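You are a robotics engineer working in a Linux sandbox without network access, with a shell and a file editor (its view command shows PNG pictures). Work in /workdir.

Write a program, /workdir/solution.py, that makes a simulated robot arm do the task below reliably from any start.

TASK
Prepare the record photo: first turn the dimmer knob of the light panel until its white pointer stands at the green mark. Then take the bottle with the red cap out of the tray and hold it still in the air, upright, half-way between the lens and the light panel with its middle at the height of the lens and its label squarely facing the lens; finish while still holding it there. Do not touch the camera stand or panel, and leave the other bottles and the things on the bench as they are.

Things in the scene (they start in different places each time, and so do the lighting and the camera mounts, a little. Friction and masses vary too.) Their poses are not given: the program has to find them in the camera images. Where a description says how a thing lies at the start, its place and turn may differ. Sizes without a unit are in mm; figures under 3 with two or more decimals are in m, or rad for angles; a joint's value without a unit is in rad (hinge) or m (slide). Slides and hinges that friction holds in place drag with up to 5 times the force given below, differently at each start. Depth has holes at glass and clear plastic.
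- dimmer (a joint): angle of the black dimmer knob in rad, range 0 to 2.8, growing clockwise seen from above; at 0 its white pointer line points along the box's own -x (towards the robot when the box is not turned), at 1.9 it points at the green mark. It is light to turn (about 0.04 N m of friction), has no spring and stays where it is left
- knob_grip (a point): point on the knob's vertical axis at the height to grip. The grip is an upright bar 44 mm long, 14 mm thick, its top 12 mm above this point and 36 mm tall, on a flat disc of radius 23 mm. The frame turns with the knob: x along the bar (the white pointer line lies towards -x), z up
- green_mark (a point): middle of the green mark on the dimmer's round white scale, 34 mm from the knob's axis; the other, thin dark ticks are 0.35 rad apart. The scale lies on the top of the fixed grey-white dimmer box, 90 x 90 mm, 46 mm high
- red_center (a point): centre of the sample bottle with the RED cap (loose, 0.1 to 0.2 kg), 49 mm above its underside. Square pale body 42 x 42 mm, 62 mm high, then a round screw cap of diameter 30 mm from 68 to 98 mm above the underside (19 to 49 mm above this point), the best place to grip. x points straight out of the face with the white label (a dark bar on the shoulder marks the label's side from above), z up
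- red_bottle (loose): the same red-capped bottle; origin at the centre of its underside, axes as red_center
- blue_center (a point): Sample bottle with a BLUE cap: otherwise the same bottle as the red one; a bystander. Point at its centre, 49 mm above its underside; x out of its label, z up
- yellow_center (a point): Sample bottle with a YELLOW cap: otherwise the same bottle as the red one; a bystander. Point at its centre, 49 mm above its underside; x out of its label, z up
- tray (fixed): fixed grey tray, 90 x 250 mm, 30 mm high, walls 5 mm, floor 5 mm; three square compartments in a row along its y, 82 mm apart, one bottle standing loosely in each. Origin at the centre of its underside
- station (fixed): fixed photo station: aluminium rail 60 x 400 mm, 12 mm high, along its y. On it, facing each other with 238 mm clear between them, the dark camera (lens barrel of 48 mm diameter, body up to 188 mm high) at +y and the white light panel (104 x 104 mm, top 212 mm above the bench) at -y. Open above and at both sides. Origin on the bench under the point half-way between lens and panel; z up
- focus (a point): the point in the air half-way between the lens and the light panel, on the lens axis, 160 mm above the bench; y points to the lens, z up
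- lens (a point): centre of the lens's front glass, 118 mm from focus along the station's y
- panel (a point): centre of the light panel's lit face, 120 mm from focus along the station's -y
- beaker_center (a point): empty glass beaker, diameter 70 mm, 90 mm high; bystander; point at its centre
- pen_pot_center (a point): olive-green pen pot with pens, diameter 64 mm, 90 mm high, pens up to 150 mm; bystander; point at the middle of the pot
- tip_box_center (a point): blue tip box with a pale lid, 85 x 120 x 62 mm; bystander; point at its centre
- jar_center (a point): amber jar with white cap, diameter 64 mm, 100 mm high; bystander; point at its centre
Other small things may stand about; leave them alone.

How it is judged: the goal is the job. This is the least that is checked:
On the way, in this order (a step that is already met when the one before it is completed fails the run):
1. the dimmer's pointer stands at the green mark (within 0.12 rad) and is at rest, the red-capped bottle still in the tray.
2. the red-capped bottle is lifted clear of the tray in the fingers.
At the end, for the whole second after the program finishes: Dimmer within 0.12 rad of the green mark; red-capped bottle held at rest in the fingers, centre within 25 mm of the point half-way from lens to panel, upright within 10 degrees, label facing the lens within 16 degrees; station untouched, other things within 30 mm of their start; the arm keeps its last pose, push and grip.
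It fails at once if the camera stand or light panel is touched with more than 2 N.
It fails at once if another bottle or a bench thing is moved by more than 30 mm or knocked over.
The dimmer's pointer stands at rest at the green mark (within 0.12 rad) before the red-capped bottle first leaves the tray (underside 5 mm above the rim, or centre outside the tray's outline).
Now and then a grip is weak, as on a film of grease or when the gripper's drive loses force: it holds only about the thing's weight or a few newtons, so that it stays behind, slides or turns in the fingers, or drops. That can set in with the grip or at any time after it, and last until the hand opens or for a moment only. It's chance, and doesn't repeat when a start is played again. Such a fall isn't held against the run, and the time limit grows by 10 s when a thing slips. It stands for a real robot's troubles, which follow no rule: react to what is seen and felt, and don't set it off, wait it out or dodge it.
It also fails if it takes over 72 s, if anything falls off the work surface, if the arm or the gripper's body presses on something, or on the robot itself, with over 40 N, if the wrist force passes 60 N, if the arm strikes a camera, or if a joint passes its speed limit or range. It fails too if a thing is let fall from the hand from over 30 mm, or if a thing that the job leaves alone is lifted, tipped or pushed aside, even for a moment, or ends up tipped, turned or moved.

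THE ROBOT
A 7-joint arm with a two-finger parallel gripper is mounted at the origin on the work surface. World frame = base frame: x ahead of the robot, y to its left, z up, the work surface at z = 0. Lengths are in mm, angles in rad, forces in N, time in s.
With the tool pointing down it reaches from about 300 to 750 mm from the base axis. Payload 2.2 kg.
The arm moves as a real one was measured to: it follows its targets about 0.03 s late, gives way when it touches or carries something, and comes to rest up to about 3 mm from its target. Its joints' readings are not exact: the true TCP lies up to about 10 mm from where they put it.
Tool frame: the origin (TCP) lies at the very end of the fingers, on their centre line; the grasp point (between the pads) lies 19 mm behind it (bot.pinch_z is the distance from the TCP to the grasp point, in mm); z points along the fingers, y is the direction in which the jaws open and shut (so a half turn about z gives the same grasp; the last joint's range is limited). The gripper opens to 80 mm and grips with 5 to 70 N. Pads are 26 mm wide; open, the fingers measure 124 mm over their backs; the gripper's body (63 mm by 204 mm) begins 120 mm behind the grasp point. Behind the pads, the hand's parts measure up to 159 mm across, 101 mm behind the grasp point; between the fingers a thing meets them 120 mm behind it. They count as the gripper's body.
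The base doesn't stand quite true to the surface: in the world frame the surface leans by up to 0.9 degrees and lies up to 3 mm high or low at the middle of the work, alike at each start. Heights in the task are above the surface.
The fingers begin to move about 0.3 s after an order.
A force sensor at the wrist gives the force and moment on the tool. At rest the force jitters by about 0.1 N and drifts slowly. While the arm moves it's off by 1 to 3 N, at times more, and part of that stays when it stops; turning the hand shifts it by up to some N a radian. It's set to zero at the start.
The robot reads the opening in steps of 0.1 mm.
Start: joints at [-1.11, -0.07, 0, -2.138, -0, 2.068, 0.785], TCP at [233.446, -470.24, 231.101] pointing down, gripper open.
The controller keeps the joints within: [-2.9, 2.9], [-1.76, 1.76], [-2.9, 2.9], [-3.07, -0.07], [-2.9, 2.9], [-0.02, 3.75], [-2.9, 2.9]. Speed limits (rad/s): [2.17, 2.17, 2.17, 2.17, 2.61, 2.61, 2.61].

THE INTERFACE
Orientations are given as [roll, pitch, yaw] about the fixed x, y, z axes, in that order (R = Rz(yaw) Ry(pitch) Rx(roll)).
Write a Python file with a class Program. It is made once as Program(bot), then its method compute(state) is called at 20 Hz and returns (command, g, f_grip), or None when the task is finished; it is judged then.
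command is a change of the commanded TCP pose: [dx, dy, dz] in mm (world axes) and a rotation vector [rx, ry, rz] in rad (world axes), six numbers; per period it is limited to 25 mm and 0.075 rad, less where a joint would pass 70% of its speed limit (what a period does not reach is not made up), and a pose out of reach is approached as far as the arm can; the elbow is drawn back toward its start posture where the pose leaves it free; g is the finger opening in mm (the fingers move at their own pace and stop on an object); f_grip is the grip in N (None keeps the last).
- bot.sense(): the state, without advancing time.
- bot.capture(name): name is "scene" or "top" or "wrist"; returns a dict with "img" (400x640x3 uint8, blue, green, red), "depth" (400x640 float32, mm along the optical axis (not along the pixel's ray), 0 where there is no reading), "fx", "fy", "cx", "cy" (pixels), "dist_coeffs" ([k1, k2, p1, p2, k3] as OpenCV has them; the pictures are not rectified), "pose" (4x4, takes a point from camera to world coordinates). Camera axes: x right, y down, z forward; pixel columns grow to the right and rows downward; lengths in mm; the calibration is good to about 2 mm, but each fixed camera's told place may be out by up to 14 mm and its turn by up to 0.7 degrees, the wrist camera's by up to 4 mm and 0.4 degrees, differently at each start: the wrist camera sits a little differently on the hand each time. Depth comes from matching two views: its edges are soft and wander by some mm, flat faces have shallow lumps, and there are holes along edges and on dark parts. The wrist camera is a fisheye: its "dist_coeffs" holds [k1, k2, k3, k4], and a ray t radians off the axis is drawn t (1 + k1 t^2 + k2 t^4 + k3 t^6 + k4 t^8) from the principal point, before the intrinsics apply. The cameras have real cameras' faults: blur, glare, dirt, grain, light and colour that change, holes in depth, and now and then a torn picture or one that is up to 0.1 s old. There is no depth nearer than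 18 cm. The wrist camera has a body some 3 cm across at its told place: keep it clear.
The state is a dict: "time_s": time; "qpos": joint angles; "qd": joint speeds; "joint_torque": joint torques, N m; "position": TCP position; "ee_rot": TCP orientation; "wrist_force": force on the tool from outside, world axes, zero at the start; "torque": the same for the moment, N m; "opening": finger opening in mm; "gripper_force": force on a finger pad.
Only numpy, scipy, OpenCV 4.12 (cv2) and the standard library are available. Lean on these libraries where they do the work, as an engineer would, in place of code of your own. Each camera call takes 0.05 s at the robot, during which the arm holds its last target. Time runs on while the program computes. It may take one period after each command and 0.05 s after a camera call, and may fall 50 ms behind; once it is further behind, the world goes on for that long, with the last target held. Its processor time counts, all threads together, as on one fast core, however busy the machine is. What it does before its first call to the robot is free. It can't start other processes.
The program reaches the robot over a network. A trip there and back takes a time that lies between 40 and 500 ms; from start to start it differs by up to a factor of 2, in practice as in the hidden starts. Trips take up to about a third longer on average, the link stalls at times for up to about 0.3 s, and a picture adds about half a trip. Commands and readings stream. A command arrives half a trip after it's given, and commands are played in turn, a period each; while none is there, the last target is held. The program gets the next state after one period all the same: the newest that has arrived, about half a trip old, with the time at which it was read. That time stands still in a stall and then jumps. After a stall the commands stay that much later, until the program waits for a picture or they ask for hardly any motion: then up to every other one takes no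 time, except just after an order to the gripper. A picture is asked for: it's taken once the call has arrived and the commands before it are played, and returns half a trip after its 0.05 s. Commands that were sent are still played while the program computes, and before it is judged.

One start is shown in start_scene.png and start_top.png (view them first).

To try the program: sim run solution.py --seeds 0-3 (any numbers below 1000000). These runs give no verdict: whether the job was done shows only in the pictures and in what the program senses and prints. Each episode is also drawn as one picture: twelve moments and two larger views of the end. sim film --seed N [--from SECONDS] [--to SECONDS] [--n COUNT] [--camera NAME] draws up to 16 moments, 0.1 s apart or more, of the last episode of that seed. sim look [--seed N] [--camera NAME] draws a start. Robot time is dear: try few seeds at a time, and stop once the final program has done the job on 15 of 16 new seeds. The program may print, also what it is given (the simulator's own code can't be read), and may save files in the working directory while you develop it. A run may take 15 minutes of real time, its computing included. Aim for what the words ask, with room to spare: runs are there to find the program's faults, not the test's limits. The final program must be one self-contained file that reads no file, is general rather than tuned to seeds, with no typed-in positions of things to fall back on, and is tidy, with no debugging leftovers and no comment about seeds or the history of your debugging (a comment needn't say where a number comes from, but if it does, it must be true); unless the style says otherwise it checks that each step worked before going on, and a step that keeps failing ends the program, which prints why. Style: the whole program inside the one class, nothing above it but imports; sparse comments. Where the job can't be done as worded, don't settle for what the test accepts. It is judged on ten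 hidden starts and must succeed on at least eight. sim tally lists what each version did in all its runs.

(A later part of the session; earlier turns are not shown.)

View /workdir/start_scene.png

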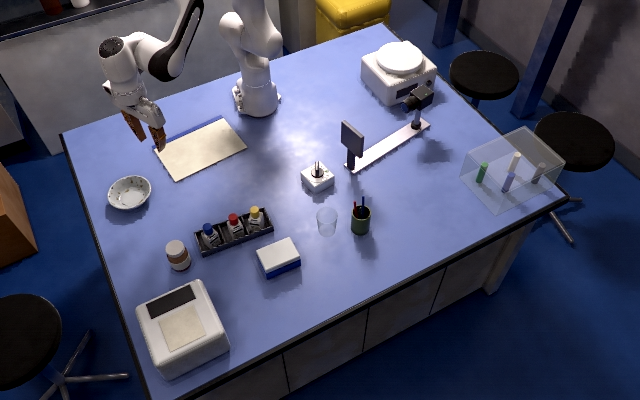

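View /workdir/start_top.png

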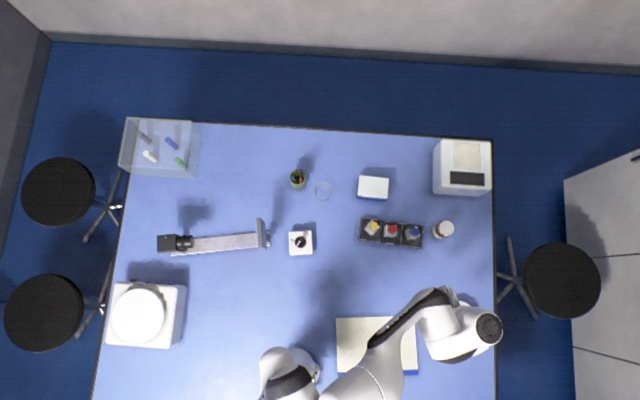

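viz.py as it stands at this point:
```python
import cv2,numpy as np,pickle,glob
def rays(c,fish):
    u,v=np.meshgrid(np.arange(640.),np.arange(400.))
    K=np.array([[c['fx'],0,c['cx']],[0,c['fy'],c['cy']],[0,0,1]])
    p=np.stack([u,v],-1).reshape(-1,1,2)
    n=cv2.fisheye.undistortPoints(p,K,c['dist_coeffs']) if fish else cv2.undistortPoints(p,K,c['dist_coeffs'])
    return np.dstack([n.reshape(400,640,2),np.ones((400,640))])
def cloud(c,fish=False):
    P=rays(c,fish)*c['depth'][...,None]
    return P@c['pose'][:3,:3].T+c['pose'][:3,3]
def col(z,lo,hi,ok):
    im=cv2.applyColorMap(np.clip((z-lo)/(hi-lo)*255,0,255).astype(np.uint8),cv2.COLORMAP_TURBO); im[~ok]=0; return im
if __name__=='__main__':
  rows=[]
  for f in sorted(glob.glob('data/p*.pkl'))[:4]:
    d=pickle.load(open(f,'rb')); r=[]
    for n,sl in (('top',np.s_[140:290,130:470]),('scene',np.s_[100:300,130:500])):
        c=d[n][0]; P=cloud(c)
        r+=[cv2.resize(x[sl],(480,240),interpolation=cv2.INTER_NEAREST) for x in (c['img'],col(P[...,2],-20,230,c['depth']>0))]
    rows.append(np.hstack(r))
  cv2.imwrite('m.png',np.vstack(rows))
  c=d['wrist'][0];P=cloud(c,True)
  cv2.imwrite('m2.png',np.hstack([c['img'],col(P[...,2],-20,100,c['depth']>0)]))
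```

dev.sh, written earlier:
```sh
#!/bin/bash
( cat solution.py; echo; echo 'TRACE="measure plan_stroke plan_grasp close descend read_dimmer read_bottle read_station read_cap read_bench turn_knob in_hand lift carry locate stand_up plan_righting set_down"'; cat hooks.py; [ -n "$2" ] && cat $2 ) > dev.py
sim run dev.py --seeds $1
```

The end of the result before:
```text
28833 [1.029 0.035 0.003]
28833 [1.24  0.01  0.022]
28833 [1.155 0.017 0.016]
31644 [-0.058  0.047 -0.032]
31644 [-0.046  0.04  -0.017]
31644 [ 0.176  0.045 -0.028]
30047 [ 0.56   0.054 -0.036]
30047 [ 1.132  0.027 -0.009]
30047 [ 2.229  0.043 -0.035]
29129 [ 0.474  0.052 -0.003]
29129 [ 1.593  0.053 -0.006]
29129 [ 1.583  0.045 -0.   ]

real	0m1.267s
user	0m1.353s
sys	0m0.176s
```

```bash
cd /workdir; sed -i 's/measure plan_stroke plan_grasp close descend/plan_stroke present put_back close descend/' dev.sh; ./dev.sh 10-17 | cut -c1-170 | grep -v "descend  True"
```

```text
seed 10: ran (41.59 s, 0.47 s of it while the program computed)
  peaks (forces smoothed over 0.04 s; joint_speed as a share of its limit): {'wrist_N': 8.57, 'joint_speed': 0.59}
  printed:
    log 28446
      6.1 plan_stroke ([590.9   35.01  70.75   1.43   0.  ], -0.379, 44)
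      9.3 plan_stroke ([592.83  31.19  69.87   1.42   0.  ], -0.375, 44)
     12.7 close  41.820 F [ 0.05 -0.82  0.01]
     14.8 turn_knob  None F [ 1.92 -0.55 -2.74]
     16.6 plan_stroke ([592.76  31.04  70.01  -0.52   0.  ], -0.750, 14)
     21.1 close  11.934 F [-0.23 -0.22 -0.09]
     23.6 turn_knob  None F [ 0.52 -0.17  2.21]
     33.9 close  26.826 F [ 0.28 -1.29  0.65]
     34.8 in_hand  (1.513, 0.040, -0.010) F [ 0.29 -1.37 -1.9 ]
     39.6 carry  True F [ 2.54 -0.36 -2.78]
     40.0 in_hand  (1.582, 0.053, -0.008) F [ 2.31 -0.11 -1.58]
     40.0 present  True F [ 2.31 -0.11 -1.58]
    Done: dimmer at the mark, bottle held in front of the lens.
    t 40.0 cam err [-1.93 -3.82  0.  ] open 26.826 q7 -1.3
seed 11: ran (34.13 s, 0.6 s of it while the program computed)
  peaks (forces smoothed over 0.04 s; joint_speed as a share of its limit): {'wrist_N': 5.21, 'joint_speed': 0.57}
  printed:
    log 29628
      0.2 read_bench None
      6.9 plan_stroke ([441.73 -94.09  66.11   1.75   0.  ], -0.745, 14)
     10.2 plan_stroke ([444.24 -92.42  65.87   1.75   0.  ], -0.745, 14)
     13.6 close  12.138 F [ 0.6   2.23 -0.99]
     16.3 turn_knob  None F [ 1.36  0.5  -1.43]
     26.6 close  26.826 F [ 0.26 -0.12 -0.19]
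     27.4 in_hand  (0.792, 0.039, 0.013) F [ 0.27 -0.03 -1.07]
     31.9 carry  True F [ 0.72  0.88 -2.27]
     32.5 in_hand  (0.941, 0.031, 0.014) F [ 1.28  0.67 -0.93]
     32.5 present  True F [ 1.28  0.67 -0.93]
    Done: dimmer at the mark, bottle held in front of the lens.
    t 32.5 cam err [-2.5   1.66  0.  ] open 26.826 q7 1.1
seed 12: ran (54.53 s, 0.51 s of it while the program computed)
  peaks (forces smoothed over 0.04 s; joint_speed as a share of its limit): {'wrist_N': 10.91, 'joint_speed': 0.59}
  printed:
    log 29197
      6.7 plan_stroke ([575.13  70.61  73.17   1.97   0.  ], -0.788, 14)
     10.4 plan_stroke ([573.73  69.07  72.54   1.97   0.  ], -0.778, 14)
     13.8 close  11.934 F [ 0.46 -0.09 -0.51]
     16.3 turn_knob  None F [1.11 0.5  1.65]
     25.8 close  26.724 F [ 0.78 -0.42  0.22]
     26.6 in_hand  (0.467, 0.027, 0.002) F [ 1.03 -0.72 -0.75]
     27.1 carry  True F [ 0.82 -0.4  -0.69]
     28.5 put_back  None F [ 0.   -0.9   2.26]
     36.6 close  24.786 F [ 0.84 -0.19  0.49]
     37.4 in_hand  (7.086, 0.027, -0.006) F [ 1.09 -0.67 -0.72]
     37.8 carry  True F [ 0.36 -0.39  0.8 ]
     39.2 put_back  None F [ 1.35 -0.97  2.  ]
     46.6 close  24.786 F [ 0.59 -0.49  0.42]
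     47.3 in_hand  (0.053, 0.042, -0.012) F [ 0.77 -0.43 -0.98]
     52.2 carry  True F [ 1.57  0.22 -0.83]
     52.8 in_hand  (0.497, 0.039, -0.009) F [ 1.56  0.68 -0.98]
     52.8 present  True F [ 1.56  0.68 -0.98]
    Done: dimmer at the mark, bottle held in front of the lens.
    t 52.8 cam err [ 1.4  -1.55  0.  ] open 24.785999999999998 q7 -0.64
seed 13: ran (35.2 s, 0.17 s of it while the program computed)
  peaks (forces smoothed over 0.04 s; joint_speed as a share of its limit): {'wrist_N': 4.95, 'joint_speed': 0.58}
  printed:
    log 31131
      5.8 plan_stroke ([554.6  103.26  72.2    2.2    0.  ], -0.764, 14)
      9.9 plan_stroke ([553.27 105.14  71.4    2.2    0.  ], -0.771, 14)
     13.4 close  11.934 F [ 4.09 -0.15 -1.  ]
     16.3 turn_knob  None F [ 3.32 -1.29 -2.25]
     27.6 close  26.724 F [ 0.64 -1.1   0.13]
     28.6 in_hand  (0.998, 0.047, 0.014) F [ 0.62 -1.39 -1.23]
     33.1 carry  True F [ 2.46 -0.98 -2.37]
     33.7 in_hand  (1.452, 0.058, 0.009) F [ 3.3  -1.26 -1.92]
     33.7 present  True F [ 3.3  -1.26 -1.92]
    Done: dimmer at the mark, bottle held in front of the lens.
    t 33.7 cam err [1.32 1.89 0.  ] open 26.724 q7 -0.04
seed 14: ran (32.12 s, 0.27 s of it while the program computed)
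  peaks (forces smoothed over 0.04 s; joint_speed as a share of its limit): {'wrist_N': 5.26, 'joint_speed': 0.61}
  printed:
    log 31566
      5.1 plan_stroke ([ 458.09 -114.3    67.19   -0.64    0.  ], -1.110, 14)
      8.0 plan_stroke ([ 459.1  -113.58   68.26   -0.64    0.  ], -1.099, 14)
     11.7 close  11.934 F [-0.84 -0.23  0.55]
     14.8 turn_knob  None F [-0.67 -0.45  1.28]
     25.2 close  26.826 F [ 0.53  0.12 -0.  ]
     25.9 in_hand  (0.484, 0.053, -0.004) F [ 0.1   0.1  -0.83]
     29.7 carry  True F [-0.    1.44 -0.7 ]
     30.3 in_hand  (-0.017, 0.052, -0.004) F [ 0.23  0.46 -1.23]
     30.3 present  True F [ 0.23  0.46 -1.23]
    Done: dimmer at the mark, bottle held in front of the lens.
    t 30.3 cam err [-1.    0.72  0.  ] open 26.826 q7 -0.49
seed 15: ran (34.26 s, 0.23 s of it while the program computed)
  peaks (forces smoothed over 0.04 s; joint_speed as a share of its limit): {'wrist_N': 4.39, 'joint_speed': 0.57}
  printed:
    log 32145
      6.1 plan_stroke ([544.66  51.65  71.94   2.48   0.  ], -1.109, 14)
     10.7 plan_stroke ([544.91  47.21  71.45   2.48   0.  ], -1.111, 14)
     14.1 close  11.832 F [ 0.08 -1.62 -0.28]
     17.2 turn_knob  None F [-2.42 -1.7   0.23]
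     27.3 close  26.724 F [-1.95 -1.14  0.48]
     28.2 in_hand  (0.663, 0.034, 0.028) F [-1.92 -0.92 -1.43]
     32.3 carry  True F [-1.29 -2.09 -3.24]
     32.7 in_hand  (0.108, 0.044, 0.018) F [-1.41 -2.36 -1.57]
     32.7 present  True F [-1.41 -2.36 -1.57]
    Done: dimmer at the mark, bottle held in front of the lens.
    t 32.7 cam err [-0.25 -4.44  0.  ] open 26.724 q7 -0.44
seed 16: ran (34.44 s, 0.17 s of it while the program computed)
  peaks (forces smoothed over 0.04 s; joint_speed as a share of its limit): {'wrist_N': 5.23, 'joint_speed': 0.62}
  printed:
    log 27050
      5.9 plan_stroke ([506.76 -47.1   71.34  -0.04   0.  ], -1.437, 14)
      8.7 plan_stroke ([509.68 -47.11  71.7   -0.05   0.  ], -1.417, 14)
     12.9 close  11.832 F [1.29 2.62 0.3 ]
     16.5 turn_knob  None F [-0.64  0.4  -1.88]
     27.0 close  26.724 F [ 2.24  2.95 -0.19]
     27.8 in_hand  (0.301, 0.066, -0.012) F [ 1.91  2.98 -0.78]
     32.4 carry  True F [-0.14  4.87 -2.19]
     32.9 in_hand  (0.607, 0.064, -0.009) F [-0.91  3.92 -0.99]
     32.9 present  True F [-0.91  3.92 -0.99]
    Done: dimmer at the mark, bottle held in front of the lens.
    t 32.9 cam err [-2.92 -0.01  0.  ] open 26.724 q7 -0.88
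seed 17: ran (45.34 s, 0.3 s of it while the program computed)
  peaks (forces smoothed over 0.04 s; joint_speed as a share of its limit): {'wrist_N': 6.11, 'joint_speed': 0.56}
  printed:
    log 28707
      5.6 plan_stroke ([472.46  22.92  73.39   0.73   0.  ], -0.722, 44)
      8.7 plan_stroke ([469.49  22.59  72.25   0.74   0.  ], -0.717, 44)
     12.4 close  41.514 F [-2.34 -0.51 -0.79]
     14.8 turn_knob  None F [-1.64 -1.19 -0.05]
     16.4 plan_stroke ([469.05  23.6   72.72   0.02   0.  ], -0.061, 44)
     19.8 close  41.514 F [-0.81  0.33 -0.12]
     21.3 turn_knob  None F [-1.26 -1.84  1.32]
     22.8 plan_stroke ([469.    23.74  82.8   -0.02   0.  ], -0.138, 44)
     26.1 close  40.596 F [-0.99  0.28  0.37]
     27.7 turn_knob  None F [-1.4  -0.53  0.85]
     37.8 close  26.724 F [-1.02 -1.55  0.38]
     38.6 in_hand  (0.949, 0.056, 0.007) F [-0.91 -1.71 -1.29]
     42.9 carry  True F [ 0.98 -1.97 -1.8 ]
     43.5 in_hand  (5.448, 0.037, 0.005) F [ 1.06 -2.48 -1.4 ]
     43.9 in_hand  (5.106, 0.050, 0.000) F [ 0.89 -2.28 -1.22]
     43.9 present  True F [ 0.89 -2.28 -1.22]
    Done: dimmer at the mark, bottle held in front of the lens.
    t 43.9 cam err [ 2.97 -0.33  0.  ] open 24.072 q7 -1.27
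seed 10 drawn, picture: /workdir/pics/film_22_10.png
seed 11 drawn, picture: /workdir/pics/film_22_11.png
seed 12 drawn, picture: /workdir/pics/film_22_12.png
seed 13 drawn, picture: /workdir/pics/film_22_13.png
seed 14 drawn, picture: /workdir/pics/film_22_14.png
seed 15 drawn, picture: /workdir/pics/film_22_15.png
seed 16 drawn, picture: /workdir/pics/film_22_16.png
seed 17 drawn, picture: /workdir/pics/film_22_17.png
8 run
```

```bash
cd /workdir; cat > tr.py <<'E'
import pickle,sys,numpy as np
np.set_printoptions(precision=1,suppress=True,linewidth=170)
shots,states=pickle.load(open(f'data/r{sys.argv[1]}.pkl','rb'))
last=None
for st,p,o in states:
    k=(round(st['opening']*2),round(st['gripper_force']/3))
    if float(sys.argv[2])<st['time_s']<float(sys.argv[3]) and k!=last: print(round(st['time_s'],2),st['position'],o,round(st['opening'],1),round(st['gripper_force'],1),st['wrist_force'])
    last=k
E
python3 tr.py 29197 25 53; echo; python3 tr.py 28707 37 45
python3 - <<'E'
from viz import *
shots,_=pickle.load(open('data/r29197.pkl','rb'))
ims=[cv2.resize(s[2]['img'][110:290,210:390],(360,360),interpolation=cv2.INTER_CUBIC) for s in shots if s[0]>25]
print([round(s[0],1) for s in shots if s[0]>25])
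ims+=[0*ims[0]]*(10-len(ims))
cv2.imwrite('m.png',np.vstack([np.hstack(ims[:5]),np.hstack(ims[5:10])]))
shots,_=pickle.load(open('data/r29628.pkl','rb'))
cv2.imwrite('m2.png',np.vstack([np.hstack([s[2]['img'],col(s[2]['depth'],1200,1700,s[2]['depth']>0)]) for s in shots[:2]]))
E
```

View /workdir/m.png

View /workdir/m2.png

View /workdir/pics/film_22_17.png

```text
25.38 [ 592.7 -389.5   83.9] 0.0 53.2 0.0 [ 0.8 -0.6  0.3]
25.43 [ 592.7 -389.5   83.8] 0.0 50.0 0.0 [ 0.9 -0.6  0.1]
25.48 [ 592.7 -389.5   83.8] 0.0 45.5 0.0 [ 0.8 -0.6  0.2]
25.52 [ 592.8 -389.4   83.9] 0.0 41.5 0.0 [ 0.8 -0.7  0.2]
25.57 [ 592.7 -389.5   83.8] 0.0 36.6 0.0 [ 0.9 -0.6  0.1]
25.62 [ 592.7 -389.5   83.8] 0.0 30.8 0.3 [0.4 0.  0.7]
25.68 [ 592.8 -389.4   83.9] 0.0 26.7 50.0 [ 1.1 -0.7  0.4]
25.88 [ 592.8 -389.5   83.9] 0.0 26.5 22.3 [ 0.7 -0.5  0.5]
25.91 [ 592.8 -389.5   83.9] 0.0 26.8 19.7 [ 0.8 -0.3  0.4]
25.97 [ 592.9 -389.6   84.3] 0.0 26.9 19.0 [ 0.5 -0.4 -1.4]
27.82 [ 593.1 -389.7   84.1] 54.0 27.5 12.5 [ 0.9 -0.7 -1.1]
27.85 [ 593.1 -389.7   84.1] 54.0 29.3 1.8 [ 1.  -0.5 -1. ]
27.93 [ 593.1 -389.7   84.2] 54.0 35.5 0.0 [ 0.4 -0.6  0.1]
27.95 [ 593.1 -389.7   84.2] 54.0 37.9 0.0 [ 1.2 -0.7  0.1]
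28.02 [ 593.1 -389.7   84.1] 54.0 44.4 0.0 [ 1.1 -0.6  0.2]
28.07 [ 593.1 -389.7   84.2] 54.0 50.1 0.0 [ 0.9 -0.5 -0.1]
28.12 [ 593.1 -389.7   84.2] 54.0 52.6 0.0 [ 0.9 -0.6  0.4]
28.17 [ 593.1 -389.7   84.2] 54.0 53.4 0.0 [ 0.9 -0.6 -0.1]
28.23 [ 593.3 -389.9   84.9] 54.0 53.9 0.0 [ 1.1 -0.7 -1.5]
35.99 [ 592.5 -390.1   83.8] 0.0 53.7 0.0 [ 1.  -0.3  0.4]
36.04 [ 592.5 -390.1   83.9] 0.0 50.6 0.0 [ 0.9 -0.5  0.4]
36.08 [ 592.5 -390.1   83.8] 0.0 47.0 0.0 [ 1.  -0.5  0.4]
36.14 [ 592.5 -390.1   83.9] 0.0 41.5 0.0 [ 1.  -0.4  0.3]
36.2 [ 592.5 -390.1   83.9] 0.0 35.8 0.0 [ 1.1 -0.4  0.6]
36.23 [ 592.5 -390.1   83.9] 0.0 32.5 0.3 [ 1.  -0.5  0.5]
36.29 [ 592.6 -389.9   83.9] 0.0 26.8 22.8 [ 0.9 -0.4  0.3]
36.33 [ 592.5 -390.    83.9] 0.0 24.8 50.0 [ 0.9 -0.1  0.5]
37.2 [ 591.7 -389.6   97.5] 0.0 25.8 27.9 [ 0.9 -0.5 -1.8]
37.24 [ 591.9 -389.8   97.4] 0.0 27.7 9.6 [ 0.9 -0.6 -1.2]
37.35 [ 592.3 -390.1   98.1] 0.0 23.9 50.0 [ 1.1 -1.  -0.6]
38.47 [ 592.3 -390.    91.1] 54.0 25.3 25.9 [ 0.9 -0.5 -0.8]
38.52 [ 592.3 -389.9   91.1] 54.0 28.8 2.4 [ 0.5 -0.3  0.8]
38.67 [ 592.4 -390.    91.2] 54.0 42.8 0.0 [ 0.8 -0.5  0. ]
38.71 [ 592.3 -390.    91.2] 54.0 47.0 0.0 [ 0.9 -0.6  0.2]
38.77 [ 592.3 -390.    91.2] 54.0 51.7 0.0 [ 0.8 -0.7 -0.1]
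38.81 [ 592.3 -390.    91.2] 54.0 53.0 0.0 [ 1.  -0.6  0.1]
38.87 [ 592.3 -390.    91.2] 54.0 53.8 0.0 [ 0.9 -0.7  0. ]
46.08 [ 591.7 -389.3   83.8] 0.0 53.2 0.0 [ 0.8 -0.8  0.3]
46.13 [ 591.7 -389.3   83.8] 0.0 50.0 0.0 [ 0.9 -0.7  0.2]
46.18 [ 591.7 -389.3   83.8] 0.0 45.5 0.0 [ 1.  -0.7  0.4]
46.23 [ 591.7 -389.3   83.8] 0.0 40.7 0.0 [ 0.7 -0.8  0.2]
46.28 [ 591.7 -389.3   83.8] 0.0 35.8 0.0 [ 0.7 -0.6  0.4]
46.33 [ 591.7 -389.3   83.7] 0.0 30.8 0.3 [ 0.2 -0.1  0.9]
46.38 [ 591.8 -389.2   83.8] 0.0 26.1 34.5 [ 0.8 -0.6  0. ]
46.43 [ 591.8 -389.3   83.8] 0.0 24.8 50.0 [ 0.5 -0.3  0.2]

37.32 [ 413.9 -412.6   81.7] 0.0 53.2 0.0 [-0.9 -1.6  0.2]
37.36 [ 413.9 -412.6   81.7] 0.0 50.6 0.0 [-1.1 -1.7  0.3]
37.41 [ 413.9 -412.6   81.7] 0.0 46.3 0.0 [-0.9 -1.7  0.2]
37.46 [ 413.9 -412.6   81.7] 0.0 41.5 0.0 [-0.8 -1.6  0.4]
37.52 [ 413.9 -412.6   81.7] 0.0 35.8 0.0 [-1.  -1.5  0.2]
37.56 [ 413.9 -412.6   81.7] 0.0 31.6 0.0 [-1.  -1.6  0.4]
37.61 [ 413.9 -412.6   81.7] 0.0 26.9 40.3 [-0.7 -2.   1. ]
37.66 [ 414.1 -412.7   81.8] 0.0 26.7 49.9 [-1.2 -1.6  0.4]
40.93 [ 549.3 -222.4  317.6] 0.0 26.3 20.8 [ 0.  -1.  -2.8]
40.97 [ 555.  -209.1  317.6] 0.0 27.3 12.5 [-0.  -1.7  0.1]
41.02 [ 564.3 -185.2  317.6] 0.0 24.1 50.0 [-1.1 -2.9  0.3]
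[26.6, 30.4, 32.3, 32.6, 37.4, 41.1, 42.6, 42.8, 47.3, 52.8]
```

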